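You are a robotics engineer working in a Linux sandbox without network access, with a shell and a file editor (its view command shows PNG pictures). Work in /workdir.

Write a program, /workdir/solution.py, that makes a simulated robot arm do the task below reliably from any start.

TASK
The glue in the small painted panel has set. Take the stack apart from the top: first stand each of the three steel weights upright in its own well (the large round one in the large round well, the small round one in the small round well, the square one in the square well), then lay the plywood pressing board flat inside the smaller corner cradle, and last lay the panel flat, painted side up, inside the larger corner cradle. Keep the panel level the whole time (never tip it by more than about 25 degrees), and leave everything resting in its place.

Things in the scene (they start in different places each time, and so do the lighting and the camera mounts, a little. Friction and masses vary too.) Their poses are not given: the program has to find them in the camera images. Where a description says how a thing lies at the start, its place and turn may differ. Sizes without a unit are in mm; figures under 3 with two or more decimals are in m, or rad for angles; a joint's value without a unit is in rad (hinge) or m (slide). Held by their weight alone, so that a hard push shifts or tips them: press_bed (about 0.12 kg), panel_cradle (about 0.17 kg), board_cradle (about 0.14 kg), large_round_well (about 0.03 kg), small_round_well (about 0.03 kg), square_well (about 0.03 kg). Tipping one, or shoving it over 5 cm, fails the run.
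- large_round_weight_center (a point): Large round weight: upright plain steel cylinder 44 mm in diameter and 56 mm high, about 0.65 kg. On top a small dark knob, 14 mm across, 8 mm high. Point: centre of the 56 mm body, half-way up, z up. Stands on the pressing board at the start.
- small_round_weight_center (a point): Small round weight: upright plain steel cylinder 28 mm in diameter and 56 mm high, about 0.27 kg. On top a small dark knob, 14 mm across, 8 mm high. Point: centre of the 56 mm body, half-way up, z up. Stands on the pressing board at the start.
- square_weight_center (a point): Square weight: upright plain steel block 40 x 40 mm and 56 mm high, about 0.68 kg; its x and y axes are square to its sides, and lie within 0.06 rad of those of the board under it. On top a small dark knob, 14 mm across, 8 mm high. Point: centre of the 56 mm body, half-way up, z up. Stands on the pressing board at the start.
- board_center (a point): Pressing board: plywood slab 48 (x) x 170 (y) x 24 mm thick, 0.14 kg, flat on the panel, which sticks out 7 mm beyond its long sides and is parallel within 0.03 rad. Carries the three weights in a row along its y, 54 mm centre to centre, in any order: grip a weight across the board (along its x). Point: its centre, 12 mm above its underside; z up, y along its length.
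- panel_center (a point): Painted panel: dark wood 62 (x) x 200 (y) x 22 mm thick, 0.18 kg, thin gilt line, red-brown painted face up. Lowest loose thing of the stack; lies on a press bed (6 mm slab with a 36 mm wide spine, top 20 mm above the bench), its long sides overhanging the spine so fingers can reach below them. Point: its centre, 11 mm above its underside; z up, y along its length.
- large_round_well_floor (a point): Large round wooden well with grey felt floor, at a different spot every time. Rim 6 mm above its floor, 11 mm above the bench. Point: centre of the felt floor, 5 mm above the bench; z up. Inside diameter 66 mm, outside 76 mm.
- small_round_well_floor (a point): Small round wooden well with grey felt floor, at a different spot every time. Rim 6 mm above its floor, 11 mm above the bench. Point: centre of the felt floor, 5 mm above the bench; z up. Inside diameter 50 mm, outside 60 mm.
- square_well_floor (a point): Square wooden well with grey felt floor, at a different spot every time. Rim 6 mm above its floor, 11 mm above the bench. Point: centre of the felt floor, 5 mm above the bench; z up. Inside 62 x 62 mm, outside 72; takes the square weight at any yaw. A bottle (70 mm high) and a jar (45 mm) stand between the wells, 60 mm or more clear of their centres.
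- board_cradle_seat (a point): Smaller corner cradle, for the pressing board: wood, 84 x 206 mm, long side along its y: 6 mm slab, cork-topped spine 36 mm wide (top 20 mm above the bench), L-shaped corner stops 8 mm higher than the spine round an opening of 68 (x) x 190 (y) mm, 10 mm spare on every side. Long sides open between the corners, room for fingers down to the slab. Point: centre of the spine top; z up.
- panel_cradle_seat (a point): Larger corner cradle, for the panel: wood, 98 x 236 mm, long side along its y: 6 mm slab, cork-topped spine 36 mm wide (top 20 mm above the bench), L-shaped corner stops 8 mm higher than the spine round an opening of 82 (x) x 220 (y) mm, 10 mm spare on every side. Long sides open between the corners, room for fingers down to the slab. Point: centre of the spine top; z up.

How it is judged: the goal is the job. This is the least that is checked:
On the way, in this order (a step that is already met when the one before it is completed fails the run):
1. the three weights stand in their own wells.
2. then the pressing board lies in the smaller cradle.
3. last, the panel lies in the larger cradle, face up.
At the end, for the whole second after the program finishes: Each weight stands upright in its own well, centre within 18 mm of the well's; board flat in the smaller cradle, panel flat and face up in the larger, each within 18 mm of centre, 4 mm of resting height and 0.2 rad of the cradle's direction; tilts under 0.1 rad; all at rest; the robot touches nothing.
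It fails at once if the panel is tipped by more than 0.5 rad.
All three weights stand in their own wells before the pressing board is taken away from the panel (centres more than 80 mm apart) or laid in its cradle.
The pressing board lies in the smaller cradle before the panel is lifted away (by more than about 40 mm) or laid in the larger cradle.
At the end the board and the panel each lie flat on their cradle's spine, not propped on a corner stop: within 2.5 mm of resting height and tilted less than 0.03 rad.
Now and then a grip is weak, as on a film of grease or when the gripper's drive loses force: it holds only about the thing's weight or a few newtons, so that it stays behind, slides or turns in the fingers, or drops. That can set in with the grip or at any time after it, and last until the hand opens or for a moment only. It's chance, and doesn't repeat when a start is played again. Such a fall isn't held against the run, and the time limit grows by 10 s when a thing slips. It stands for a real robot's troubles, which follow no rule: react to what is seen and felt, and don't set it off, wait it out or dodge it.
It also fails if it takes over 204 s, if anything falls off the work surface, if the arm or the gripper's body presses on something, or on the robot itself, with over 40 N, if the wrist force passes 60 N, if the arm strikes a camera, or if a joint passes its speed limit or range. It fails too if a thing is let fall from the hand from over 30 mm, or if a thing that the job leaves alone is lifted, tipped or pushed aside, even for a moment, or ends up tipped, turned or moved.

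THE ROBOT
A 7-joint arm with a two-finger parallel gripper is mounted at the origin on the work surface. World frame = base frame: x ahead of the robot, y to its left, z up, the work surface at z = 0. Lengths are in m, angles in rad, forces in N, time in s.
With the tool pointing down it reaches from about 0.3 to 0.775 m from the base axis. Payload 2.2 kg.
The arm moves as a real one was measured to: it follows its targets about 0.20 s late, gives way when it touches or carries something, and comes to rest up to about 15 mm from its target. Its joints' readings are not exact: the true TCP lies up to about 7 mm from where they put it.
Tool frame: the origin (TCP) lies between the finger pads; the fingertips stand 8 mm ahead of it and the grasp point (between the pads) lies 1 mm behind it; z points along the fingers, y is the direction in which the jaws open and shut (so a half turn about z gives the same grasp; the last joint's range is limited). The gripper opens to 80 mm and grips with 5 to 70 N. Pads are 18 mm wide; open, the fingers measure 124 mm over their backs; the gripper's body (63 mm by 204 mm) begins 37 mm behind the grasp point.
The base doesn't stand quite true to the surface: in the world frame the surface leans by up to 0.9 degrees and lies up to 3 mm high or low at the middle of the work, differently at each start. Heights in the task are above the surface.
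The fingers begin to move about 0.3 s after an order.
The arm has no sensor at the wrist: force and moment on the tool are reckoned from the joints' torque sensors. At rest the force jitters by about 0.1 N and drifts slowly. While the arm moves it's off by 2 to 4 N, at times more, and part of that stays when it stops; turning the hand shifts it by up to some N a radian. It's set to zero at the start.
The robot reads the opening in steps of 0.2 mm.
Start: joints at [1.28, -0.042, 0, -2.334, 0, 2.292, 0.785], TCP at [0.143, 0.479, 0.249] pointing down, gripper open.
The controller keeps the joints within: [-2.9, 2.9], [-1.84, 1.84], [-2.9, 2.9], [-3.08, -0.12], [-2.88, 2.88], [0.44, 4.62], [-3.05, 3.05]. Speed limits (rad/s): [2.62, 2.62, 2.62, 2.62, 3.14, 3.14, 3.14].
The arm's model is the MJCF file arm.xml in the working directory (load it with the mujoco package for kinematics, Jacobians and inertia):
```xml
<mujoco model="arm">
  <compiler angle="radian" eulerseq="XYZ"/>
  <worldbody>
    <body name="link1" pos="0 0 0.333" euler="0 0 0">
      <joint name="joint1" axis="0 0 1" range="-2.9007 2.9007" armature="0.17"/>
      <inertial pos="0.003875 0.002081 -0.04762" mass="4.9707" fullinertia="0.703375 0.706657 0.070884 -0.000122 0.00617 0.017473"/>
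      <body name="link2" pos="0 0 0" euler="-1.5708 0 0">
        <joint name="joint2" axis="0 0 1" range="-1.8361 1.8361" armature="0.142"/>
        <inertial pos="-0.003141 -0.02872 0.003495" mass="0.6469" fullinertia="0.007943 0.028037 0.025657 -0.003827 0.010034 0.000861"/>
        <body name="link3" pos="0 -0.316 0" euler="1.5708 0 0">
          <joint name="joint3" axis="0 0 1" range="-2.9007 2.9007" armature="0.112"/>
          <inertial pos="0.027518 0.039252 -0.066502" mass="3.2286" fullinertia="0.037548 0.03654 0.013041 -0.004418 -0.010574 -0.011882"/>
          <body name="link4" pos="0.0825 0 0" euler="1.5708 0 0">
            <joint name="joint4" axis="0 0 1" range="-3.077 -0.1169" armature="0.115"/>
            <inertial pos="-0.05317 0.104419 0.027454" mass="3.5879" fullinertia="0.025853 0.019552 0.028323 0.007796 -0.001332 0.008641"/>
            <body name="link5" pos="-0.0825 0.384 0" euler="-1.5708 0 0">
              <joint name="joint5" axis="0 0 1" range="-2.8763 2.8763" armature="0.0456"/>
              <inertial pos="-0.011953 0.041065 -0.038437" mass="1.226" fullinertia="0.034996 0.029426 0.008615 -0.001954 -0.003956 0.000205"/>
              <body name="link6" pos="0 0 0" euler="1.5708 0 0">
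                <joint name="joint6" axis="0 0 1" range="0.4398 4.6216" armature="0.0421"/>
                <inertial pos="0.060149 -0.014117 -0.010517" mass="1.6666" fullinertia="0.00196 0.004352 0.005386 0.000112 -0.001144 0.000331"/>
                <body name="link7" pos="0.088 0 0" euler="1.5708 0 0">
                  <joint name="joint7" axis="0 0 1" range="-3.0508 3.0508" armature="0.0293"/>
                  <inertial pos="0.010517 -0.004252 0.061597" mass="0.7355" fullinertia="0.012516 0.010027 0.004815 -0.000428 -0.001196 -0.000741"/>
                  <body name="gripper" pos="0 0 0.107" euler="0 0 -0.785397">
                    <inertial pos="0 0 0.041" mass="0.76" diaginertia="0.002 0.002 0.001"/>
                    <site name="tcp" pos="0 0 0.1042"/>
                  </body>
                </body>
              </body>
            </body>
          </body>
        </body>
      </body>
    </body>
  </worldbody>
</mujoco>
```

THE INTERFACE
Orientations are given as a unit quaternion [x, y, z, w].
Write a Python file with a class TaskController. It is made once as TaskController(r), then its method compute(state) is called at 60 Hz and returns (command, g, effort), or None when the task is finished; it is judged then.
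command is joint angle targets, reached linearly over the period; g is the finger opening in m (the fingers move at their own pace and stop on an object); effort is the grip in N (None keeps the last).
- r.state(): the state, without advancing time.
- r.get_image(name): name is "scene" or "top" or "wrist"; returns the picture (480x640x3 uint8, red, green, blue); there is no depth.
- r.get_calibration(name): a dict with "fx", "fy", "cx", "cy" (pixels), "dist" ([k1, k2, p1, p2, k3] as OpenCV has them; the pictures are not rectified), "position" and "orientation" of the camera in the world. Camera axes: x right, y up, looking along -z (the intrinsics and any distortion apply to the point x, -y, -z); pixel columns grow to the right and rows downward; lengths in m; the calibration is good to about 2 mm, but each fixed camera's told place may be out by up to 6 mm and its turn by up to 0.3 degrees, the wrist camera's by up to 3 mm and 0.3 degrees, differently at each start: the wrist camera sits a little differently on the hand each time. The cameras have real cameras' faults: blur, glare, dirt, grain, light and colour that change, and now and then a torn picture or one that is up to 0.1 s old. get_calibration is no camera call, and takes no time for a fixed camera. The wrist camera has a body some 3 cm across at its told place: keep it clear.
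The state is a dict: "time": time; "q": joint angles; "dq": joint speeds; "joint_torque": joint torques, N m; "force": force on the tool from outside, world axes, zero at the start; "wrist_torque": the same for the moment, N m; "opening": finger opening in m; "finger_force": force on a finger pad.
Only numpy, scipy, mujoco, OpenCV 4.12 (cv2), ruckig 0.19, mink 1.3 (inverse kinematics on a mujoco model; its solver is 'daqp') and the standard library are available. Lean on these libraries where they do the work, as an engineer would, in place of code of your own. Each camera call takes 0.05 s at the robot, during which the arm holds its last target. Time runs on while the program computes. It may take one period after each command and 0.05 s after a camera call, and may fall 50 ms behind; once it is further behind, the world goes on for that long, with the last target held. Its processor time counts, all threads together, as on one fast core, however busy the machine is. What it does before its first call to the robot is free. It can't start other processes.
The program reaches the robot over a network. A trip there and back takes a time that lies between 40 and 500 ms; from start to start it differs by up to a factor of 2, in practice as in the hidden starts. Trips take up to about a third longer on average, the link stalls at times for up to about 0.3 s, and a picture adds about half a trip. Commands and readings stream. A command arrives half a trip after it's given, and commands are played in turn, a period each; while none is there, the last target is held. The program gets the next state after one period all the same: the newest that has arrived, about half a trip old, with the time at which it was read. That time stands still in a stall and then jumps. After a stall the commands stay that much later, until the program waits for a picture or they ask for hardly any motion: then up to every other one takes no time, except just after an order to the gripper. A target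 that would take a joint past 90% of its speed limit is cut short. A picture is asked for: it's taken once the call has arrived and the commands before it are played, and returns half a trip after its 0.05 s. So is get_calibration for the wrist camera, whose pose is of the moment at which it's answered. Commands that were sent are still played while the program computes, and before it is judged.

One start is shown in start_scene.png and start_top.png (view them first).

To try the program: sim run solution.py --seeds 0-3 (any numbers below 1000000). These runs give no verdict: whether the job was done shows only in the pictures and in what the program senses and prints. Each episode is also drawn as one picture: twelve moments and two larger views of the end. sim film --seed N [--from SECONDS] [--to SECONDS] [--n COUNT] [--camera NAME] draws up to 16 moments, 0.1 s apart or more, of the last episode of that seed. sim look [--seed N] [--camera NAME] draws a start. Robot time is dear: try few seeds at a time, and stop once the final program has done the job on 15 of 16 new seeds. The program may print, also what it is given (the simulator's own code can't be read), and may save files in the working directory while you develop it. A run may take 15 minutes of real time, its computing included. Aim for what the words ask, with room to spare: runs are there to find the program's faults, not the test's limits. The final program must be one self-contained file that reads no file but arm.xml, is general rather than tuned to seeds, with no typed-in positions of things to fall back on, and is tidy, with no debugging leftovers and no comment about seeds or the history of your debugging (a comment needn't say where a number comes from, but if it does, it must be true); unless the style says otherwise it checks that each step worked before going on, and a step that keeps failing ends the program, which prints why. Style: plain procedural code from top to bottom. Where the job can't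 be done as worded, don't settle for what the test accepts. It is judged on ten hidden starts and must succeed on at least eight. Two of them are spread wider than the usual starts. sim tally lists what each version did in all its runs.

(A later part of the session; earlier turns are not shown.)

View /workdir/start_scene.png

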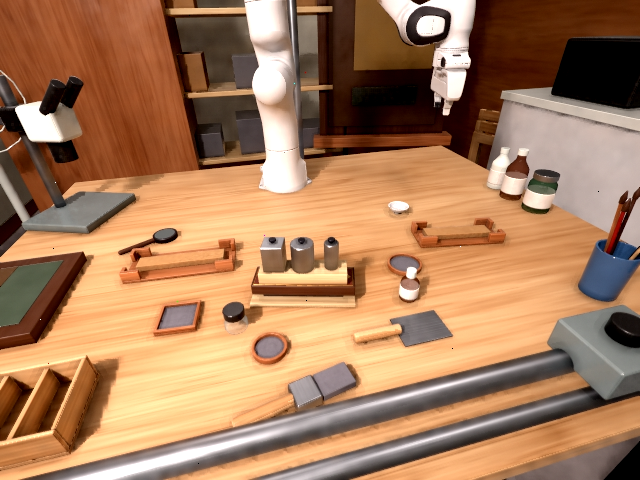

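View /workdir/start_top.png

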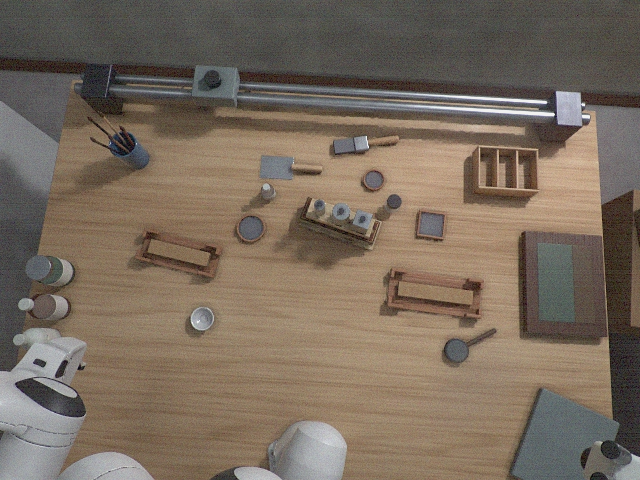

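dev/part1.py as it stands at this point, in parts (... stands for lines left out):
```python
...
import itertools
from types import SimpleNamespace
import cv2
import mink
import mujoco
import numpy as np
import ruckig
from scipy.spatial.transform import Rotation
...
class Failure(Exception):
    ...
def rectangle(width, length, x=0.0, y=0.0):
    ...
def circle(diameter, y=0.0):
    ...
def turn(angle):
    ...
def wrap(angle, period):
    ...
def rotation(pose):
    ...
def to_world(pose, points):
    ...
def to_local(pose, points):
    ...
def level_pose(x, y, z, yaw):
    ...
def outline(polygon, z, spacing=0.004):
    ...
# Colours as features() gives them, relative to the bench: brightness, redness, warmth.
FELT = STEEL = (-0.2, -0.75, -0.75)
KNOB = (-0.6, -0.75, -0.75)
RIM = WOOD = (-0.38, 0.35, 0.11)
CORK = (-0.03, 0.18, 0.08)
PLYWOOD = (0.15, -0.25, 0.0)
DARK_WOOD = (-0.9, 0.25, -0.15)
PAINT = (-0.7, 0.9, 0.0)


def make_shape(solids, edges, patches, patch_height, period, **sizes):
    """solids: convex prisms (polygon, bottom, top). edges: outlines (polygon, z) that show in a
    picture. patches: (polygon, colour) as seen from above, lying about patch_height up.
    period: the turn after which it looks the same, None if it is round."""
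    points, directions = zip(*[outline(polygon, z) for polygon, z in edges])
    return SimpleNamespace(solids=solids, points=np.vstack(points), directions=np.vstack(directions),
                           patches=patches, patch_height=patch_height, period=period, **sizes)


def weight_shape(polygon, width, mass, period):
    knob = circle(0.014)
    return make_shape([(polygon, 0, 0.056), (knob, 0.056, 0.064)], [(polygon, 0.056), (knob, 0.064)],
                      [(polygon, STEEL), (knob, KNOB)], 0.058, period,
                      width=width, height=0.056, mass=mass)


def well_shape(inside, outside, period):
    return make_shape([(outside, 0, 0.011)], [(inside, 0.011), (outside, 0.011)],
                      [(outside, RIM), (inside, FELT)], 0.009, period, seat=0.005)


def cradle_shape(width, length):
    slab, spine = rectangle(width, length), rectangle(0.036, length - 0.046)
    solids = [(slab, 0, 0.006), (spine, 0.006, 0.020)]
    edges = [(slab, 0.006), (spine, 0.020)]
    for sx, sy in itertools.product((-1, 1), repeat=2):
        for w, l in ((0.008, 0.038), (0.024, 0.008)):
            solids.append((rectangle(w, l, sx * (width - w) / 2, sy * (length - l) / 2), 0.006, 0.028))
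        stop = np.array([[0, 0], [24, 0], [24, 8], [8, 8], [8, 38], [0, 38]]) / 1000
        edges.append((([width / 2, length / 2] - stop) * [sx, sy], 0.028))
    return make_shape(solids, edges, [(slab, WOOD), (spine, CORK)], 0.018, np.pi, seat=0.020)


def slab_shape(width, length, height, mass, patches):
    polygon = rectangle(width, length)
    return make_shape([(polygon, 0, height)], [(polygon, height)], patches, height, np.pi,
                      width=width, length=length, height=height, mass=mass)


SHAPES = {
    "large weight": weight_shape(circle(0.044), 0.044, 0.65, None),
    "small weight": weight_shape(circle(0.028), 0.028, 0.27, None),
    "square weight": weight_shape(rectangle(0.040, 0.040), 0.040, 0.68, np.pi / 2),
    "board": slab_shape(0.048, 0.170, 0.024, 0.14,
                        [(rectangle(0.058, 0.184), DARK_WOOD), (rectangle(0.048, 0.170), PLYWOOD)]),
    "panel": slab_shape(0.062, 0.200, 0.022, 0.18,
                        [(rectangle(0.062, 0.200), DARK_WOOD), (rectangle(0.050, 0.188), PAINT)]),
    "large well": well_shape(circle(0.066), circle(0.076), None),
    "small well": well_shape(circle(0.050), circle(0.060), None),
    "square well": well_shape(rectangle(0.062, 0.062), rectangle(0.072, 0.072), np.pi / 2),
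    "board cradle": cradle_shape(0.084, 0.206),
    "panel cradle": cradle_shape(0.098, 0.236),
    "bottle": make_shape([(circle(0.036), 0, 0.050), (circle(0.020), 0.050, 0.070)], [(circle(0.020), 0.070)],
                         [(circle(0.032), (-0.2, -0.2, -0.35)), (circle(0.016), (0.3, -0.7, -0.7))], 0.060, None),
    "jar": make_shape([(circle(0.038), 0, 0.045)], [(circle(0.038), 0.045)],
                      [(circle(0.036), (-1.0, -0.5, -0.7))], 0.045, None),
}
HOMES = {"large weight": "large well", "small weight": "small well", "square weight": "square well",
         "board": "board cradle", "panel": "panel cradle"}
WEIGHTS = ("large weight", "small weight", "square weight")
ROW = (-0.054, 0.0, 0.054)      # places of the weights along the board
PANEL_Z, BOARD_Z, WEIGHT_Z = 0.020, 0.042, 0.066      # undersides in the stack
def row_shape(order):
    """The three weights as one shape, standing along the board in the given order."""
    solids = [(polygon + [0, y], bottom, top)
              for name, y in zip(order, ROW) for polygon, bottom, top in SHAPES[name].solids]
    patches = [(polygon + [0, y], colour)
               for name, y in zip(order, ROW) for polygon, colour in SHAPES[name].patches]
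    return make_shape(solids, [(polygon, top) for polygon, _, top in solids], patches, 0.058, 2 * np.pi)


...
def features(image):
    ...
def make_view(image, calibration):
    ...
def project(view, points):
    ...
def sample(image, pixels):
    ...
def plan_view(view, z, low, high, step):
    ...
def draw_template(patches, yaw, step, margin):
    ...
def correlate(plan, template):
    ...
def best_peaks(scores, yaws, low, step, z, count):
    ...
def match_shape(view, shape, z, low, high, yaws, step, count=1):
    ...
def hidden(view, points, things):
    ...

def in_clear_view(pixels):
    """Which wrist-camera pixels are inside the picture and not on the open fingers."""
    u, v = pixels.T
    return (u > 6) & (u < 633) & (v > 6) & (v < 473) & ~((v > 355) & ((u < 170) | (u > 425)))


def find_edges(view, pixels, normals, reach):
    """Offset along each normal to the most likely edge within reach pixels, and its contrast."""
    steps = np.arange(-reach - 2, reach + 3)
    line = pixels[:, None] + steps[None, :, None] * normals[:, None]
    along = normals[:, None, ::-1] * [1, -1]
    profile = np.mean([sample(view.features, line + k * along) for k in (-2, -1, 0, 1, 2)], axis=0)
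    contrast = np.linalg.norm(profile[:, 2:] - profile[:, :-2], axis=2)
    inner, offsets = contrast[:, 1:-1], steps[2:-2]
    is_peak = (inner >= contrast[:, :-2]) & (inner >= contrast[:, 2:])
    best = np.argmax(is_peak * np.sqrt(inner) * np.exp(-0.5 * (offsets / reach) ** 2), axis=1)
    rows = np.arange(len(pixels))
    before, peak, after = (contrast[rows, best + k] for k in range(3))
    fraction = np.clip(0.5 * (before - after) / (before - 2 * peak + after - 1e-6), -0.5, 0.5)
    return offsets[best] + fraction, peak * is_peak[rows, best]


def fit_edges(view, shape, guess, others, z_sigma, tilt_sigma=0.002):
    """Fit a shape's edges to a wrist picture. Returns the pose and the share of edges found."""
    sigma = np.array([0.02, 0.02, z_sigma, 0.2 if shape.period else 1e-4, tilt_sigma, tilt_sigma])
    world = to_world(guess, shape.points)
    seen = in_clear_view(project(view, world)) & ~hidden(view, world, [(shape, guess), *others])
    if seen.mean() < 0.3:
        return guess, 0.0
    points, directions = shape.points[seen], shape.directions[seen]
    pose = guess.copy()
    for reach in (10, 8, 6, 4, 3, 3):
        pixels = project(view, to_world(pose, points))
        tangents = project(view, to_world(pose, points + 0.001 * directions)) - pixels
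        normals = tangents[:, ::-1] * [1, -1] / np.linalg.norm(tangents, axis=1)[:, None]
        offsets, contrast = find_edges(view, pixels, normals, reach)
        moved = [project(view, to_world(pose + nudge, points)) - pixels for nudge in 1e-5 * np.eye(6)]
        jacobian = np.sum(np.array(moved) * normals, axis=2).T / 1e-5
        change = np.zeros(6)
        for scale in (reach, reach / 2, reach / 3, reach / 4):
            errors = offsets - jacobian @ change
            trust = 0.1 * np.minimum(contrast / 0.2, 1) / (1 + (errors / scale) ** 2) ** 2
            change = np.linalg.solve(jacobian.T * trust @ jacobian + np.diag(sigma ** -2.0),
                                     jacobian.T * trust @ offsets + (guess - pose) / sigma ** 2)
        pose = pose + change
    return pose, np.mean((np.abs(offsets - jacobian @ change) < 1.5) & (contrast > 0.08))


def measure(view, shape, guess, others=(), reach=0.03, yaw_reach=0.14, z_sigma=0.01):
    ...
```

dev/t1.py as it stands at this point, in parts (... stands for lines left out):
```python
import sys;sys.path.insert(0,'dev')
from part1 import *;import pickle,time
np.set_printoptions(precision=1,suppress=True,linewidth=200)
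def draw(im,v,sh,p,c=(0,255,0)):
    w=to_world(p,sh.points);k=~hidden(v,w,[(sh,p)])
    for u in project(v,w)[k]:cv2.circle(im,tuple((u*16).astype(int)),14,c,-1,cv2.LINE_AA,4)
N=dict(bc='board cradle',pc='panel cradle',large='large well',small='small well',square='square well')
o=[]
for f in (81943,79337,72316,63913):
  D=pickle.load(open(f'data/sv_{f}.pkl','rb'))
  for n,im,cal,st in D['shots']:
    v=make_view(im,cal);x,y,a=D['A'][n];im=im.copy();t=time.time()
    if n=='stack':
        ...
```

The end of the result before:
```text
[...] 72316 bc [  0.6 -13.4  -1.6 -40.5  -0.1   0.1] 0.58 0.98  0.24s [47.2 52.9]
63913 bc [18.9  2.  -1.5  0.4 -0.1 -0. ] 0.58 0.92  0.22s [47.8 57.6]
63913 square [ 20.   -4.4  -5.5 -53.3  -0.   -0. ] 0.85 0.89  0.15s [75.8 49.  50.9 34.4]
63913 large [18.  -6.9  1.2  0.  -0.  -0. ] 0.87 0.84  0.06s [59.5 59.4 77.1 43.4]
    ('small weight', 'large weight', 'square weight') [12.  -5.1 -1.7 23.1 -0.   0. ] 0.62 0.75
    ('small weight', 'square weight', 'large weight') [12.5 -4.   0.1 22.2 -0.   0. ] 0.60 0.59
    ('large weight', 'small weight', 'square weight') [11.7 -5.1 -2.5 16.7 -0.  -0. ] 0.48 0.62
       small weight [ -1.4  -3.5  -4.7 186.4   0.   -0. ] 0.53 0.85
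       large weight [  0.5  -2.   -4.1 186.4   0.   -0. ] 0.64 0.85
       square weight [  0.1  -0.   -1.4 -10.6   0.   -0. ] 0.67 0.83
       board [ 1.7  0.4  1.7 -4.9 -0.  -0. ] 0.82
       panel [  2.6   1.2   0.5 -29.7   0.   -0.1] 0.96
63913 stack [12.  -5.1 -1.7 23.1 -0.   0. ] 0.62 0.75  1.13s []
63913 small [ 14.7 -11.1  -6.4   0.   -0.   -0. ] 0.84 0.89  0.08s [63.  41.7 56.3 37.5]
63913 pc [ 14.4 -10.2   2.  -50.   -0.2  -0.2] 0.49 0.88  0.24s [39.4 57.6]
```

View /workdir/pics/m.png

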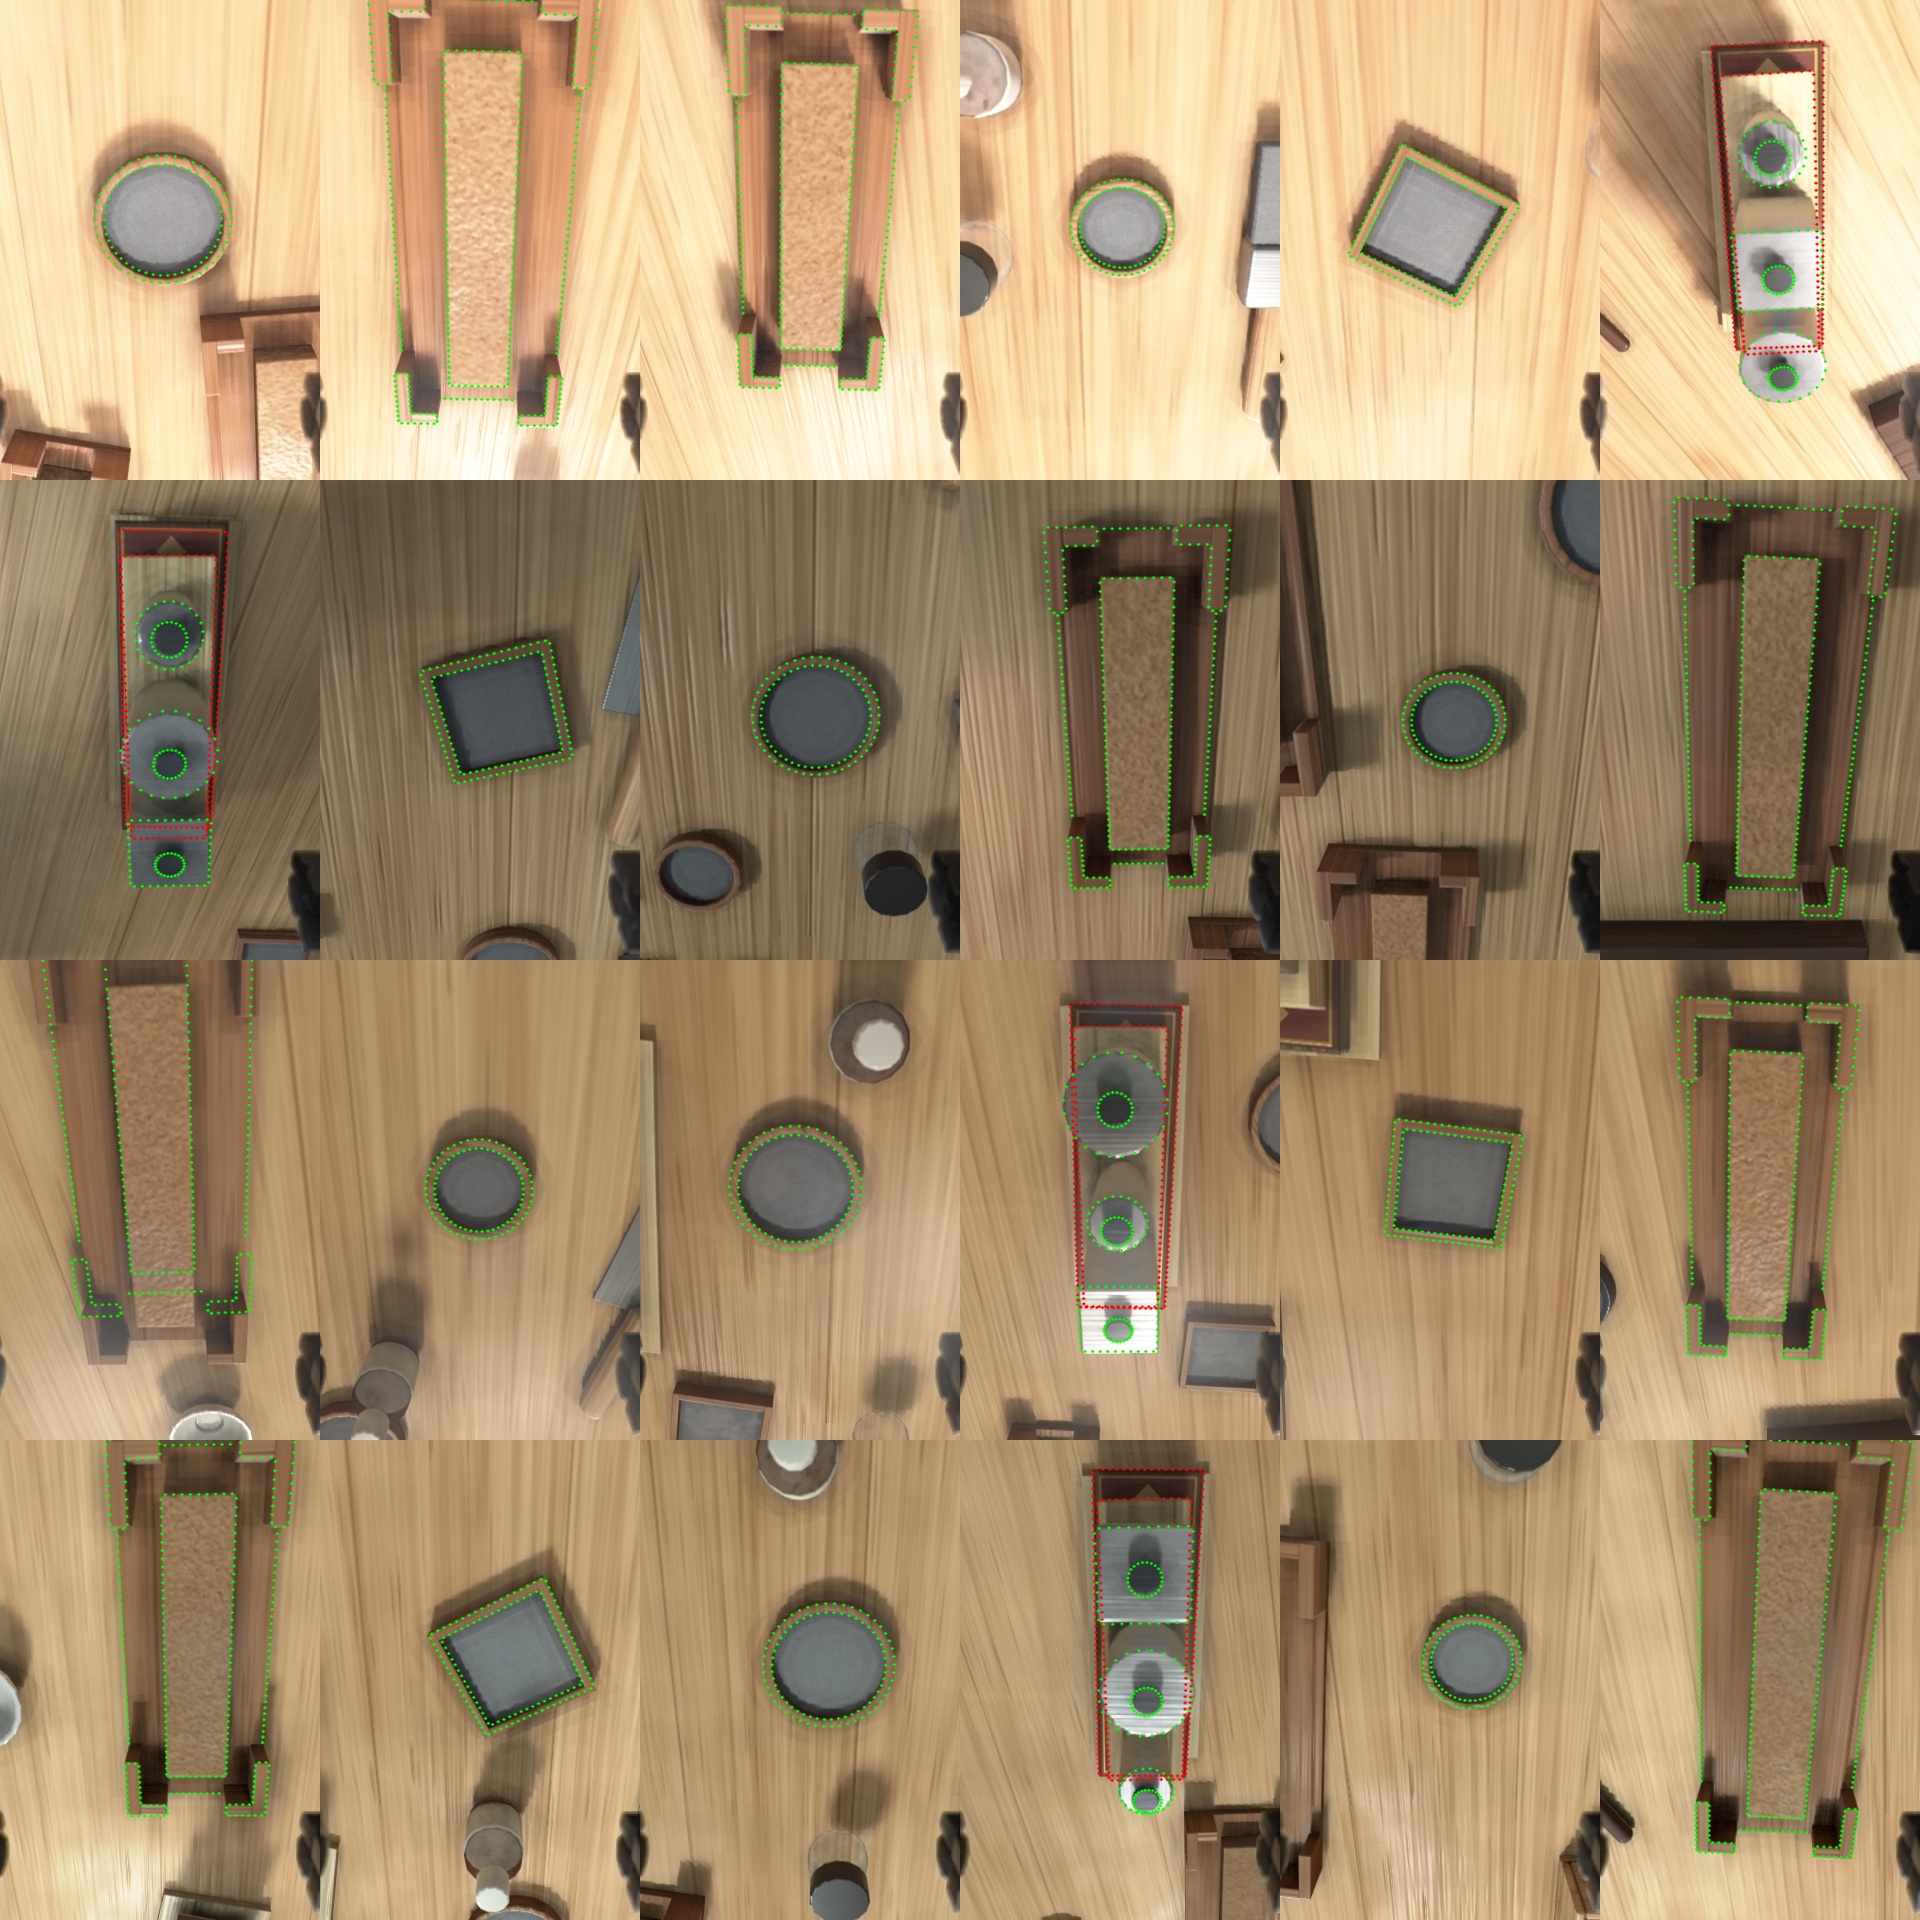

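```bash
cd /workdir; python - <<'E'
s=open('dev/part1.py').read()
def rep(a,b):
    global s
    assert s.count(a)==1,a
    s=s.replace(a,b)
rep('''PAINT = (-0.7, 0.9, 0.0)
''','''PAINT = (-0.7, 0.9, 0.0)
# How the inside of an outline usually differs from its outside.
GREYER, REDDER, DARKER, LIGHTER = (0, -0.7, -0.7), (-0.5, 0.85, 0), (-1, 0, 0), (1, 0, 0)
''')
rep('''edges: outlines (polygon, z) that show in a
    picture. patches: (polygon, colour) as seen from above, lying about patch_height up.
    period: the turn after which it looks the same, None if it is round."""
    points, directions = zip(*[outline(polygon, z) for polygon, z in edges])
    return SimpleNamespace(solids=solids, points=np.vstack(points), directions=np.vstack(directions),
''','''edges: anticlockwise outlines (polygon, z,
    contrast) that show in a picture. patches: (polygon, colour) as seen from above, lying about
    patch_height up. period: the turn after which it looks the same, None if it is round."""
    points, directions = zip(*[outline(polygon, z) for polygon, z, _ in edges])
    contrasts = np.repeat([contrast for _, _, contrast in edges], [len(p) for p in points], axis=0)
    return SimpleNamespace(solids=solids, edges=edges, points=np.vstack(points),
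                           directions=np.vstack(directions), contrasts=contrasts,
''')
rep('''(knob, 0.056, 0.064)], [(polygon, 0.056), (knob, 0.064)],
''','''(knob, 0.056, 0.064)],
                      [(polygon, 0.056, GREYER), (knob, 0.060, DARKER)],
''')
rep("[(inside, 0.011), (outside, 0.011)]","[(inside, 0.011, GREYER), (outside, 0.011, REDDER)]")
rep("[(slab, 0.006), (spine, 0.020)]","[(slab, 0.006, REDDER), (spine, 0.020, LIGHTER)]")
rep("edges.append((([width / 2, length / 2] - stop) * [sx, sy], 0.028))","edges.append((([width / 2, length / 2] - stop) * [sx, sy], 0.028, (0, 0, 0)))")
rep("mass, patches):","mass, contrast, patches):")
rep("[(polygon, height)], patches","[(polygon, height, contrast)], patches")
rep("0.14,\n","0.14, LIGHTER,\n");rep("0.18,\n","0.18, DARKER,\n")
rep(''' [(circle(0.020), 0.070)],
''','''
                         [(circle(0.020), 0.070, LIGHTER)],
''')
rep("[(circle(0.038), 0.045)]","[(circle(0.038), 0.045, DARKER)]")
rep('''    return make_shape(solids, [(polygon, top) for polygon, _, top in solids], patches''','''    edges = [(polygon + [0, y], z, contrast)
             for name, y in zip(order, ROW) for polygon, z, contrast in SHAPES[name].edges]
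    return make_shape(solids, edges, patches''')
rep("def find_edges(view, pixels, normals, reach):","def find_edges(view, pixels, normals, expected, reach):")
rep("Offset along each normal","Offset along each inward normal")
rep('''    contrast = np.linalg.norm(profile[:, 2:] - profile[:, :-2], axis=2)
''','''    change = profile[:, 2:] - profile[:, :-2]
    contrast = np.linalg.norm(change, axis=2)
    contrast += 0.85 * np.minimum(np.sum(change * expected[:, None], axis=2), 0)
''')
rep("find_edges(view, pixels, normals, reach)\n","find_edges(view, pixels, normals, shape.contrasts[seen], reach)\n")
rep('''    return pose, np.mean((np.abs(offsets - jacobian @ change) < 1.5) & (contrast > 0.08))
''','''    found = (np.abs(offsets - jacobian @ change) < 1.5) & (contrast > 0.08)
    crosswise = np.abs(directions[:, 0]) > 0.7
    return pose, np.sqrt(np.prod([found[k].sum() / max(k.sum(), 1) for k in (crosswise, ~crosswise)]))
''')
rep("Returns the pose and the share of edges found.","""Returns the pose and the share of edges found,
    in which the short ends of a long thing count as much as its sides.""")
open('dev/part1.py','w').write(s)
E
OMP_NUM_THREADS=1 python dev/t1.py
cat > dev/part2.py <<'E'


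# ---------------------------------------------------------------- rough layout

BENCH_LOW, BENCH_HIGH = np.array([0.22, -0.52]), np.array([0.80, 0.52])


def flatten(view):
    """The view without slow changes of light and colour across the picture."""
    flat = view.features - cv2.GaussianBlur(view.features, (0, 0), 12)
    return SimpleNamespace(**{**vars(view), "features": flat})


def stack_candidates(view):
    """Places where three dark knobs on grey stand in a row."""
    step = 0.0025
    plan = plan_view(view, WEIGHT_Z + 0.060, BENCH_LOW, BENCH_HIGH, step)
    spot = draw_template([(circle(0.014), DARKER)], 0, step, 0.005)
    grey = cv2.GaussianBlur(-plan[..., 2], (0, 0), 3)
    grey = np.clip(grey / np.percentile(grey, 99), 0, 1)
    knobs = np.maximum(correlate(plan[..., 0].copy(), spot[..., 0].copy()), 0) * np.sqrt(grey)
    knobs = cv2.dilate(knobs, np.ones((3, 3)))
    yaws = np.radians(np.arange(-90, 90, 3))
    scores = [np.cbrt(np.prod([cv2.warpAffine(knobs, np.c_[np.eye(2), turn(yaw) @ [0, y] / step], knobs.shape[::-1])
                               for y in ROW], axis=0)) for yaw in yaws]
    return best_peaks(scores, yaws, BENCH_LOW, step, WEIGHT_Z, 4)


def candidates(view, name):
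    """Likely poses of a thing anywhere on the bench in a fixed camera's view, best first."""
    if name == "stack":
        return [pose for _, pose in stack_candidates(view)]
    shape = SHAPES[name]
    step, yaw_step = (0.005, 6) if shape.period == np.pi else (0.003, 15)
    half_period = np.degrees(shape.period or 1) / 2
    yaws = np.radians(np.arange(-half_period, half_period, yaw_step))
    return [pose for _, pose in match_shape(view, shape, 0.0, BENCH_LOW, BENCH_HIGH, yaws, step, 5)]


# ---------------------------------------------------------------- arm

PERIOD = 1 / 60
OPEN = 0.080
GRIP_FORCE = 60.0
STIFFNESS = 1000.0      # N/m, roughly, of the arm under a load
LAG = 0.45              # s from a command until the readings show it carried out
SAFE_Z = 0.19           # the empty hand travels at or above this height
FLIP = np.diag([1.0, -1.0, -1.0])      # a hand pose with no pitch points straight down


def make_arm(robot):
    model = mujoco.MjModel.from_xml_path("arm.xml")
    state = robot.state()
    arm = SimpleNamespace(
        robot=robot, state=state, model=model, data=mujoco.MjData(model), solver=mink.Configuration(model),
        reach_task=mink.FrameTask("tcp", "site", position_cost=1.0, orientation_cost=0.5),
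        posture_task=mink.PostureTask(model, cost=[0, 0, 0.02, 0, 0, 0, 0]),
        opening=OPEN, bias=np.zeros(6), steady=np.zeros(6), correcting=True, read_at=state["time"],
        force=np.zeros(3), load=0.0, holding=False, lost_at=None)
    arm.solver.update(state["q"])
    arm.posture_task.set_target(state["q"])
    arm.hand = hand_pose(arm)
    arm.target = level_pose(*arm.hand[:4])
    return arm


def hand_pose(arm):
    arm.data.qpos[:] = arm.state["q"]
    mujoco.mj_kinematics(arm.model, arm.data)
    angles = Rotation.from_matrix(arm.data.site("tcp").xmat.reshape(3, 3) @ FLIP).as_euler("ZYX")
    return np.r_[arm.data.site("tcp").xpos, angles]


def pose_error(arm):
    error = arm.target - arm.hand
    return np.r_[error[:3], wrap(error[3:], 2 * np.pi)]


def step(arm, target):
    """One control period. Friction stops the arm short of its target, so the remaining error
    is integrated on every axis whose target has been steady for long enough."""
    travel = np.abs(target - arm.target)
    arm.target = target
    arm.steady = np.where(travel > 1e-7, 0.0, arm.steady + PERIOD)
    arm.bias *= np.exp(-max(travel[:2].max(), 0.1 * travel[3]) / 0.04)
    if arm.correcting:
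        elapsed = min(arm.state["time"] - arm.read_at, 2 * PERIOD)
        gains = np.array([1.8, 1.8, 1.8, 1.8, 0, 0]) * (arm.steady > LAG)
        limit = np.array([0.02, 0.02, 0.02, 0.04, 0, 0])
        arm.bias = np.clip(arm.bias + gains * elapsed * pose_error(arm), -limit, limit)
    arm.read_at = arm.state["time"]

    command = target + arm.bias + [0, 0, arm.load / STIFFNESS, 0, 0, 0]
    arm.reach_task.set_target(mink.SE3.from_rotation_and_translation(
        mink.SO3.from_matrix(rotation(command) @ FLIP), command[:3]))
    velocity = mink.solve_ik(arm.solver, [arm.reach_task, arm.posture_task], PERIOD, "daqp", damping=1e-4)
    arm.solver.integrate_inplace(np.clip(velocity, -2.0, 2.0), PERIOD)
    yield arm.solver.q, arm.opening, GRIP_FORCE

    arm.hand = hand_pose(arm)
    arm.force += 0.25 * (arm.state["force"] - arm.force)
    if arm.holding and arm.state["opening"] < 0.009:
        arm.holding, arm.load, arm.lost_at = False, 0.0, arm.hand.copy()


def wait(arm, seconds):
    for _ in range(round(seconds / PERIOD)):
        yield from step(arm, arm.target)


def move(arm, goal, speed=0.35, stop=None):
    """Straight move of the hand. Returns False if the stop condition cut it short."""
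    request, path = ruckig.InputParameter(6), ruckig.Trajectory(6)
    request.current_position, request.target_position = arm.target, goal
    request.max_velocity = [speed] * 3 + [1.2, 0.7, 0.7]
    request.max_acceleration = [0.6 if arm.holding else 0.9] * 3 + [2.5] * 3
    request.max_jerk = [4.0] * 3 + [15.0] * 3
    request.synchronization = ruckig.Synchronization.Phase
    ruckig.Ruckig(6).calculate(request, path)
    for time in np.arange(PERIOD, path.duration + PERIOD, PERIOD):
        yield from step(arm, np.array(path.at_time(min(time, path.duration))[0]))
        if stop and stop():
            return False
    return True


def at_height(pose, z):
    return np.r_[pose[:2], z, pose[3:]]


def settle(arm, tolerance=0.0012, stop=None):
    """Wait until the hand is at its target. Returns False if the stop condition came first."""
    for _ in range(round(2.5 / PERIOD)):
        yield from step(arm, arm.target)
        if stop and stop():
            return False
        error = np.abs(pose_error(arm))
        if error[:3].max() < tolerance and error[3] < 8 * tolerance and np.abs(arm.state["dq"]).max() < 0.04:
            break
    return True


def travel(arm, goal):
    """Take the empty hand to a pose, keeping above everything on the way."""
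    if np.linalg.norm(goal[:2] - arm.target[:2]) > 0.05 or abs(goal[3] - arm.target[3]) > 0.3:
        if arm.target[2] < SAFE_Z - 0.015:
            yield from move(arm, at_height(arm.target, SAFE_Z))
        yield from move(arm, at_height(goal, max(goal[2], SAFE_Z - 0.015)))
    yield from move(arm, goal)


def set_fingers(arm, opening):
    """Order an opening and wait until the fingers have reached it or have stopped on something."""
    arm.opening = opening
    ordered = changed = arm.state["time"]
    start = last = arm.state["opening"]
    while arm.state["time"] < ordered + 2.5:
        yield from step(arm, arm.target)
        now, reading = arm.state["time"], arm.state["opening"]
        if abs(reading - last) > 0.0005:
            last, changed = reading, now
        if abs(reading - opening) < 0.002 or (abs(reading - start) > 0.002 and now > changed + 0.25):
            return


def fixed_view(arm, camera, frames=3):
    image = np.median([arm.robot.get_image(camera) for _ in range(frames)], axis=0)
    return flatten(make_view(image, arm.robot.get_calibration(camera)))


def wrist_view(arm):
    """A wrist picture, taken once the arm has come to rest."""
    arm.correcting = False
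    yield from wait(arm, LAG)
    for _ in range(90):
        if np.abs(arm.state["dq"]).max() < 0.02:
            break
        yield from step(arm, arm.target)
    arm.correcting = True
    return make_view(arm.robot.get_image("wrist"), arm.robot.get_calibration("wrist"))


# ---------------------------------------------------------------- room for the hand

def hand_yaws(place, yaw, period):
    """All hand yaws, a whole number of periods from yaw, that the last joint can reach at a place."""
    middle = np.arctan2(place[1], place[0]) + np.pi / 4
    options = yaw + period * np.arange(-24, 25)
    return options[np.abs(options - middle) < 2.7]


def nearest_yaw(place, yaw, period, wanted):
    options = hand_yaws(place, yaw, period)
    return options[np.argmin(np.abs(options - wanted))]


def obstacle_points(world, without):
    """Points on the sides and top edges of everything known, except one thing."""
    return np.vstack([to_world(pose, outline(polygon, z, 0.008)[0])
                      for name, pose in world.items() if name != without
                      for polygon, bottom, top in SHAPES[name].solids
                      for z in np.arange(top, bottom, -0.015)])


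def clearance(hand, opening, points):
    """Least distance from fingers, gripper body, camera and wrist to the points."""
    half = opening / 2
    boxes = [([-0.011, half, -0.008], [0.011, half + 0.022, 0.038]),
             ([-0.011, -half - 0.022, -0.008], [0.011, -half, 0.038]),
             ([-0.032, -0.102, 0.038], [0.032, 0.102, 0.40]),
             ([0.0, -0.030, 0.064], [0.100, 0.020, 0.40]),
             ([-0.055, -0.055, 0.100], [0.055, 0.055, 0.40])]
    local = to_local(hand, points)
    distances = []
    for low, high in boxes:
        outside = np.maximum(low - local, local - high)
        distances.append(np.min(np.linalg.norm(np.maximum(outside, 0), axis=1) + np.minimum(outside.max(axis=1), 0)))
    return min(distances)


def carry_height(start, end, radius, points):
    """Height for the underside of a carried thing to pass over everything near its way."""
    way = np.linspace(start[:2], end[:2], 40)
    near = np.linalg.norm(points[:, None, :2] - way, axis=2).min(axis=1) < radius + 0.025
    return max(points[near, 2].max(initial=0.0), 0.070) + 0.028


# ---------------------------------------------------------------- looking

def look_pose(arm, shape, pose):
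    """Where the wrist camera has a good view of a thing."""
    if shape.period in (np.pi, 2 * np.pi):
        yaw, back = nearest_yaw(pose, pose[3] + np.pi / 2, np.pi, np.pi / 2), -0.008
        z = pose[2] + shape.patch_height + (0.165 if shape.period == np.pi else 0.115)
    else:
        yaw, back = np.pi / 2 + 0.5 * np.arctan2(pose[1], pose[0]), 0.035
        z = max(pose[2] + shape.patch_height + 0.075, SAFE_Z - 0.015)
    place = pose[:2] - turn(yaw) @ [back, 0]
    place *= min(1.0, 0.73 / np.linalg.norm(place))
    return level_pose(*place, z, yaw)


def look_at(arm, shape, pose):
    yield from travel(arm, look_pose(arm, shape, pose))
    return (yield from wrist_view(arm))


def other_things(world, name):
    return [(SHAPES[other], pose) for other, pose in world.items() if other != name]


def bench_height(world, place):
    """Height of the bench near a place, from the cradles."""
    cradles = [pose for name, pose in world.items() if "cradle" in name]
    if not cradles:
        return 0.0
    nearness = [1 / (np.linalg.norm(pose[:2] - place[:2]) + 0.05) ** 2 for pose in cradles]
    return np.average([pose[2] for pose in cradles], weights=nearness)


def identify_stack(view, guess):
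    """Poses of the weights, the board and the panel, or nothing if the stack is not there."""
    fits = [(measure(view, row_shape(order), guess), order) for order in itertools.permutations(WEIGHTS)]
    (row, score, support), order = max(fits, key=lambda fit: fit[0][1] + fit[0][2])
    if score < 0.25 or support < 0.5:
        return {}
    found = {name: np.r_[to_world(row, np.array([0, y, 0])), row[3:]] for name, y in zip(order, ROW)}
    found["board"] = at_height(row, row[2] - WEIGHT_Z + BOARD_Z)
    found["panel"] = at_height(row, row[2] - WEIGHT_Z + PANEL_Z)
    return found


def identify_holder(view, guess, kind, world):
    """Name and pose of the well or cradle near the guess, or nothing if there is none."""
    fits = {}
    for name in HOMES.values():
        if kind in name:
            yaw_reach, z_sigma = (0.8, 0.003) if kind == "well" else (0.14, 0.01)
            fits[name] = measure(view, SHAPES[name], guess, other_things(world, name), 0.035, yaw_reach, z_sigma)
    name = max(fits, key=lambda n: fits[n][1] + fits[n][2])
    pose, score, support = fits[name]
    return {name: pose} if score > 0.35 and support > 0.65 and name not in world else {}


def survey(arm):
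    """Find everything: guesses from a fixed camera, each confirmed with the wrist camera."""
    world, shifts = {}, []
    views = {"top": fixed_view(arm, "top"), "scene": fixed_view(arm, "scene", 1)}

    def is_free(pose):
        return all(np.linalg.norm(pose[:2] - other[:2]) > 0.05 for other in world.values())

    def guesses_for(name):
        for camera, rank in (("top", slice(3)), ("scene", slice(3)), ("top", slice(3, 5))):
            yield from candidates(views[camera], name)[rank]

    for group in (("stack", "board cradle", "panel cradle"), ("large well", "small well", "square well")):
        sources = {name: guesses_for(name) for name in group}
        guesses, looks = {}, dict.fromkeys(group, 0)
        while missing := [n for n in group if ("board" if n == "stack" else n) not in world]:
            for name in missing:
                if name not in guesses or not is_free(guesses[name]):
                    guesses[name] = next(filter(is_free, sources[name]), None)
                if guesses[name] is None:
                    raise Failure(f"cannot find the {name}")
            name = min(missing, key=lambda n: np.linalg.norm(guesses[n][:2] - arm.target[:2]))
            guess = guesses[name].copy()
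            guess[2] += bench_height(world, guess)
            shape = row_shape(WEIGHTS) if name == "stack" else SHAPES[name]
            found = {}
            for raised in (0.0, 0.025):
                yield from travel(arm, look_pose(arm, shape, guess) + [0, 0, raised, 0, 0, 0])
                view = yield from wrist_view(arm)
                found = (identify_stack(view, guess) if name == "stack"
                         else identify_holder(view, guess, name.split()[1], world))
                if found:
                    shifts.append(np.mean(list(found.values()), axis=0)[:2] - guess[:2])
                    break
            world.update(found)
            del guesses[name]

    for name in ("jar", "bottle"):
        for pose in filter(is_free, candidates(views["top"], name)):
            world[name] = level_pose(*(pose[:2] + np.median(shifts, axis=0)), bench_height(world, pose), 0.0)
            break
    return world


def locate(arm, world, name):
    """Measure a loose thing where it is believed to be. Returns whether it is there."""
    shape = SHAPES[name]
    for raised in (0.0, 0.02):
        yield from travel(arm, look_pose(arm, shape, world[name]) + [0, 0, raised, 0, 0, 0])
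        view = yield from wrist_view(arm)
        pose, score, support = measure(view, shape, world[name], other_things(world, name), 0.018,
                                       z_sigma=0.002 if name in WEIGHTS else 0.005)
        if support > 0.55:
            world[name] = pose
            return True
    return False


# ---------------------------------------------------------------- handling

def finger_gap(name):
    return min(SHAPES[name].width + 0.026, OPEN)


def plan_transfer(arm, world, name):
    """Hand poses for gripping a thing and for setting it down, with the most room round the hand."""
    shape, pose = SHAPES[name], world[name]
    home_shape, home = SHAPES[HOMES[name]], world[HOMES[name]]
    points, gap = obstacle_points(world, name), finger_gap(name)
    if name in WEIGHTS:
        grips = [(0.0, 0.039)]
    else:
        grips = [(along, shape.height - depth)
                 for along in (0.0, 0.015, -0.015, 0.03, -0.03) for depth in (0.009, 0.005)]
    on_board = name in WEIGHTS and pose[2] > WEIGHT_Z / 2
    grip_yaw = world["board"][3] if on_board and not shape.period else pose[3]
    grip_period = np.pi if on_board else shape.period or np.pi / 12
    best = None
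    for rank, (along, up) in enumerate(grips):
        def options(base, z, yaw, period):
            hands = [level_pose(*(base[:2] + turn(a) @ [along, 0]), z + up, a)
                     for a in hand_yaws(base, yaw + np.pi / 2, period)]
            return [(hand, min(clearance(hand, gap, points), 0.010 if name not in WEIGHTS else 0.018))
                    for hand in hands]
        picks = options(pose, pose[2], grip_yaw, grip_period)
        places = options(home, home[2] + home_shape.seat, home[3], shape.period or np.pi / 12)
        for (pick, room_a), (place, room_b) in itertools.product(picks, places):
            turning = abs(pick[3] - arm.target[3]) + abs(place[3] - pick[3]) + abs(place[3] - np.pi / 2)
            cost = 0.001 * turning + 0.0005 * rank - room_a - room_b
            if best is None or cost < best[0]:
                best = cost, pick, place
    return best[1:]


def pushed_up(arm, newtons):
    """A stop condition: the upward force on the hand has grown by so much since now."""
    start = arm.force[2]
    return lambda: arm.force[2] > start + newtons


def grip(arm, name, pick):
    """Lower the hand round a thing and close it. Returns whether the thing is between the fingers."""
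    shape = SHAPES[name]
    arm.opening = finger_gap(name)
    yield from travel(arm, at_height(pick, pick[2] + 0.045))
    yield from settle(arm, 0.002)
    blocked = pushed_up(arm, 10.0)
    if not ((yield from move(arm, pick, 0.06, blocked)) and (yield from settle(arm, 0.0015, blocked))):
        print(f"the fingers met something on their way down to the {name}")
        return False
    arm.correcting = False
    yield from set_fingers(arm, 0.0)
    arm.correcting = True
    arm.holding = abs(arm.state["opening"] - shape.width) < 0.005
    if not arm.holding:
        print(f"the fingers closed to {1000 * arm.state['opening']:.0f} mm, not on the {name}")
    return arm.holding


def carry(arm, world, name, pick, place):
    """Lift the gripped thing, take it over its place and lower it until it is felt to rest."""
    shape = SHAPES[name]
    radius = np.linalg.norm(shape.solids[0][0], axis=1).max()
    z = carry_height(pick, place, radius, obstacle_points(world, name)) + pick[2] - world[name][2]
    arm.load = 9.81 * shape.mass
    for goal, speed in ((at_height(pick, z), 0.15), (at_height(place, z), 0.30),
                        (at_height(place, place[2] + 0.035), 0.15)):
        yield from move(arm, goal, speed)
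        if not arm.holding:
            return
    yield from settle(arm)
    touched = pushed_up(arm, 6.0 + 0.6 * arm.load)
    yield from move(arm, at_height(place, place[2] - 0.030), 0.028, lambda: touched() or not arm.holding)


def let_go(arm, name):
    """Take the push off, open the fingers and rise."""
    arm.correcting, arm.holding, arm.load = False, False, 0.0
    arm.bias[2] = 0.0
    yield from move(arm, at_height(arm.target, arm.hand[2]))
    yield from set_fingers(arm, finger_gap(name))
    arm.correcting = True
    yield from move(arm, at_height(arm.target, max(arm.target[2], SAFE_Z - 0.015)), 0.25)
    arm.opening = OPEN


def is_seated(world, name):
    """Whether a thing rests at the right height and wholly inside its rim or corner stops."""
    shape, home_shape, home = SHAPES[name], SHAPES[HOMES[name]], world[HOMES[name]]
    polygon = shape.solids[0][0]
    base = to_local(home, to_world(world[name], np.c_[polygon, np.zeros(len(polygon))]))
    room = np.abs(home_shape.solids[0][0]).max(axis=0) - (0.005 if name in WEIGHTS else 0.008)
    spread = np.abs(base[:, :2]) if home_shape.period else np.linalg.norm(base[:, :2], axis=1)[:, None]
    return np.all(spread < room - 0.002) and np.all(np.abs(base[:, 2] - home_shape.seat) < 0.007)


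def put_away(arm, world, name):
    """Move one thing to its place, trying again until it is seen to rest there."""
    home = HOMES[name]
    for attempt in range(6):
        if not (yield from locate(arm, world, name)):
            raise Failure(f"cannot find the {name}")
        if is_seated(world, name):
            print(f"{arm.state['time']:5.1f} s: the {name} rests in the {home}")
            return
        pick, place = plan_transfer(arm, world, name)
        arm.lost_at = None
        if (yield from grip(arm, name, pick)):
            yield from carry(arm, world, name, pick, place)
            if arm.holding:
                world[name] = at_height(world[home], world[home][2] + SHAPES[home].seat)
            else:
                print(f"the {name} slipped out of the fingers")
        yield from let_go(arm, name)
    raise Failure(f"the {name} would not stay in the {home}")


def do_job(arm):
    try:
        world = yield from survey(arm)
        stack = world["board"][:2]
        # A well close to the stack is served last, when no tall weight is left in the hand's way.
        for name in sorted(WEIGHTS, key=lambda n: -np.linalg.norm(world[HOMES[n]][:2] - stack)):
            yield from put_away(arm, world, name)
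        yield from put_away(arm, world, "board")
        yield from put_away(arm, world, "panel")
        print("done")
    except Failure as reason:
        print(f"stopped: {reason}")


class TaskController:
    def __init__(self, robot):
        self.arm = make_arm(robot)
        self.job = do_job(self.arm)

    def compute(self, state):
        self.arm.state = state
        return next(self.job, None)
E
cat > dev/hook.py <<'E'


# ---- development logging
import pickle as _pk
_LOG=dict(ticks=[],views=[],meas=[],ev=[])
_mv,_me,_TC=make_view,measure,TaskController
_A=[]
def make_view(image,cal):
    v=_mv(image,cal);v.id=len(_LOG['views']);_LOG['views'].append((np.asarray(image).astype('u1'),cal,_A[0].state['time']));return v
def measure(view,shape,guess,*a,**k):
    r=_me(view,shape,guess,*a,**k);n=[n for n,s in SHAPES.items() if s is shape]
    _LOG['meas'].append((view.id,n[0] if n else 'row',guess.copy(),r,shape.points));return r
def _wrapgen(fn):
    f=globals()[fn]
    def g(arm,*a,**k):
        _LOG['ev'].append((arm.state['time'],fn,[x.copy() if hasattr(x,'copy') else x for x in a],arm.hand.copy()))
        return (yield from f(arm,*a,**k))
    globals()[fn]=g
for _f in ('grip','carry','let_go','locate'):_wrapgen(_f)
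class TaskController(_TC):
    def __init__(s,r):
        super().__init__(r);_A[:]=[s.arm]
        s.name='data/run_%d.pkl'%int(abs(r.get_calibration('top')['position'][0]*1e6)%1e5);print(s.name)
    def save(s): _pk.dump(_LOG,open(s.name,'wb'))
    def compute(s,st):
        try: c=super().compute(st)
        except Exception: s.save();raise
        a=s.arm
        _LOG['ticks'].append(np.r_[st['time'],a.target,a.hand,a.bias,st['force'],st['opening'],st['finger_force'],a.opening,st['wrist_torque'],st['q']])
        if c is None or (len(_LOG['ticks'])%900==0): s.save()
        return c
E
cat > dev/mk.sh <<'E'
cd /workdir; cat dev/part1.py dev/part2.py > solution.py; cat solution.py dev/hook.py > logged.py
E
sh dev/mk.sh; sim run logged.py --seeds 2
```

```text
81943 large [ 0.3 -4.   5.2  0.  -0.  -0. ] 0.81 0.73  0.07s [52.6 65.2 68.2 37.2]
81943 pc [  3.2  -7.4   9.1 -18.6  -0.1  -0.1] 0.59 0.88  0.18s [42.9 21.4]
81943 bc [ 4.3  0.8  7.8  7.8 -0.1  0.1] 0.70 0.88  0.20s [66.7 54.7]
81943 small [ 2.  -6.5  3.4  0.  -0.  -0. ] 0.72 0.60  0.02s [33.9 36.6 31.7 21.9]
81943 square [ 1.8 -8.7  1.2 50.5  0.  -0. ] 0.76 0.63  0.12s [67.5 43.3 45.7 21.2]
    ('large weight', 'square weight', 'small weight') [ 0.3 -9.6  3.1 43.8 -0.  -0. ] 0.42 0.76
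    ('small weight', 'square weight', 'large weight') [ 0.3 -9.6  2.8 46.8 -0.   0. ] 0.33 0.58
    ('square weight', 'large weight', 'small weight') [-0.5 -9.6  0.3 38.1  0.  -0. ] 0.39 0.47
       large weight [  0.3   0.8   1.7 479.8  -0.    0. ] 0.58 0.80
       square weight [ 0.  -0.  -0.3 -5.8  0.   0. ] 0.42 0.92
       small weight [ -0.6  -0.2  -4.5 479.8  -0.    0. ] 0.45 0.75
       board [0.2 0.9 4.5 3.5 0.  0. ] 0.89
       panel [-0.2  1.5  0.3 -9.9 -0.  -0.1] 0.97
81943 stack [ 0.3 -9.6  3.1 43.8 -0.  -0. ] 0.42 0.76  1.10s []
    ('square weight', 'large weight', 'small weight') [  8.1  -9.3   5.7 -18.3   0.    0. ] 0.79 0.62
    ('large weight', 'square weight', 'small weight') [  8.   -9.2   7.6 -18.5   0.   -0. ] 0.76 0.57
    ('small weight', 'large weight', 'square weight') [  8.3 -11.7   2.6   8.9   0.    0. ] 0.63 0.54
       square weight [ 0.3 -0.8 -1.  49.1 -0.   0. ] 0.77 0.92
       large weight [   0.5   -2.7   -3.9 -295.9    0.    -0. ] 0.70 0.92
       small weight [   0.2   -0.3   -5.4 -295.9   -0.    -0. ] 0.65 0.89
       board [ 0.1 -0.3  1.   4.3 -0.   0. ] 0.94
       panel [  0.8  -2.4  -0.9 -15.    0.    0. ] 0.91
79337 stack [  8.1  -9.3   5.7 -18.3   0.    0. ] 0.79 0.62  1.08s []
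79337 square [ 11.6  -8.8   1.8 -20.2   0.    0. ] 0.89 0.67  0.15s [77.9 38.5 50.7 22.5]
79337 large [  9.7 -14.8  -4.3   0.    0.    0. ] 0.88 0.70  0.03s [59.5 57.3 76.1 40.2]
79337 bc [  9.6 -14.2   5.7  14.4  -0.   -0. ] 0.63 0.82  0.17s [57.4 38.7]
79337 small [  8.2 -18.9  -5.7  -0.    0.    0. ] 0.85 0.64  0.04s [55.  37.6 49.2 28.1]
79337 pc [ 10.  -21.3   6.7 -41.5  -0.   -0.3] 0.67 0.97  0.24s [52.5 54.7]
72316 pc [ 6.3 37.2  7.5 27.4 -0.2  0. ] 0.54 0.36  0.20s [46.7 32.9]
72316 small [ 0.4 -6.8  4.1 -0.  -0.  -0. ] 0.85 0.84  0.03s [56.3 27.  50.8 25. ]
72316 large [-0.1 -7.5  3.4 -0.  -0.  -0. ] 0.84 0.79  0.05s [56.  24.7 75.5 31.4]
    ('square weight', 'small weight', 'large weight') [-1.1 -6.5  1.4  8.9  0.   0. ] 0.60 0.62
    ('square weight', 'large weight', 'small weight') [ -1.6 -10.3  -3.    4.1   0.   -0. ] 0.50 0.55
    ('large weight', 'small weight', 'square weight') [ -1.3  -8.1  -1.8 -13.8  -0.   -0. ] 0.58 0.46
       square weight [-1.  -5.3 -6.  10.5 -0.   0. ] 0.62 0.96
       small weight [-0.3 -2.  -4.5 95.8 -0.  -0. ] 0.67 0.73
       large weight [ 0.1 -0.  -1.  95.8 -0.  -0. ] 0.78 0.86
       board [  0.5   1.    1.4 -15.9   0.    0. ] 0.92
       panel [  1.4  -2.4   0.8 -30.2  -0.   -0. ] 0.99
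72316 stack [-1.1 -6.5  1.4  8.9  0.   0. ] 0.60 0.62  1.01s []
72316 square [ 0.8 -6.6  4.  94.9 -0.  -0. ] 0.85 0.80  0.12s [76.  42.7 51.9 23.4]
72316 bc [  0.6 -13.3  -1.5 -40.5  -0.1   0. ] 0.58 0.96  0.23s [47.2 52.4]
63913 bc [18.9  2.  -1.5  0.4 -0.1 -0. ] 0.58 0.88  0.18s [47.8 52.7]
63913 square [ 18.6  -2.   -0.1 -50.3  -0.   -0. ] 0.85 0.68  0.12s [75.8 41.5 50.9 19.8]
63913 large [18.4 -8.2 -6.7 -0.  -0.  -0. ] 0.87 0.70  0.05s [59.5 62.4 77.1 43.1]
    ('small weight', 'large weight', 'square weight') [12.1 -5.2 -1.8 18.4  0.  -0. ] 0.62 0.80
    ('small weight', 'square weight', 'large weight') [12.  -4.9 -0.1 12.   0.  -0. ] 0.60 0.58
    ('large weight', 'small weight', 'square weight') [11.9 -5.  -0.9 13.8  0.  -0. ] 0.48 0.60
       small weight [ -1.3  -3.7  -4.4 191.   -0.    0. ] 0.53 0.84
       large weight [  0.4  -0.9  -1.3 191.    0.    0. ] 0.63 0.97
       square weight [ -0.    0.2  -0.8 -18.6  -0.    0. ] 0.67 0.98
       board [ 0.9  0.7  1.7 10.9 -0.  -0. ] 0.73
       panel [  2.5   1.3   0.6 -25.1   0.   -0.1] 0.88
63913 stack [12.1 -5.2 -1.8 18.4  0.  -0. ] 0.62 0.80  1.06s []
63913 small [14.2 -9.6 -2.4 -0.   0.   0. ] 0.84 0.67  0.05s [63.  35.4 56.3 29.7]
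63913 pc [ 14.4 -10.    2.2 -49.9  -0.2  -0.2] 0.49 0.90  0.20s [39.4 45.8]
seed 2: ran (37.48 s, 2.89 s of it while the program computed)
  peaks (forces smoothed over 0.04 s; joint_speed as a share of its limit): {'wrist_N': 14.74, 'joint_speed': 0.53}
  printed:
    data/run_72316.pkl
    stopped: cannot find the small weight
seed 2 drawn, picture: /workdir/pics/film_22_2.png
1 run
```

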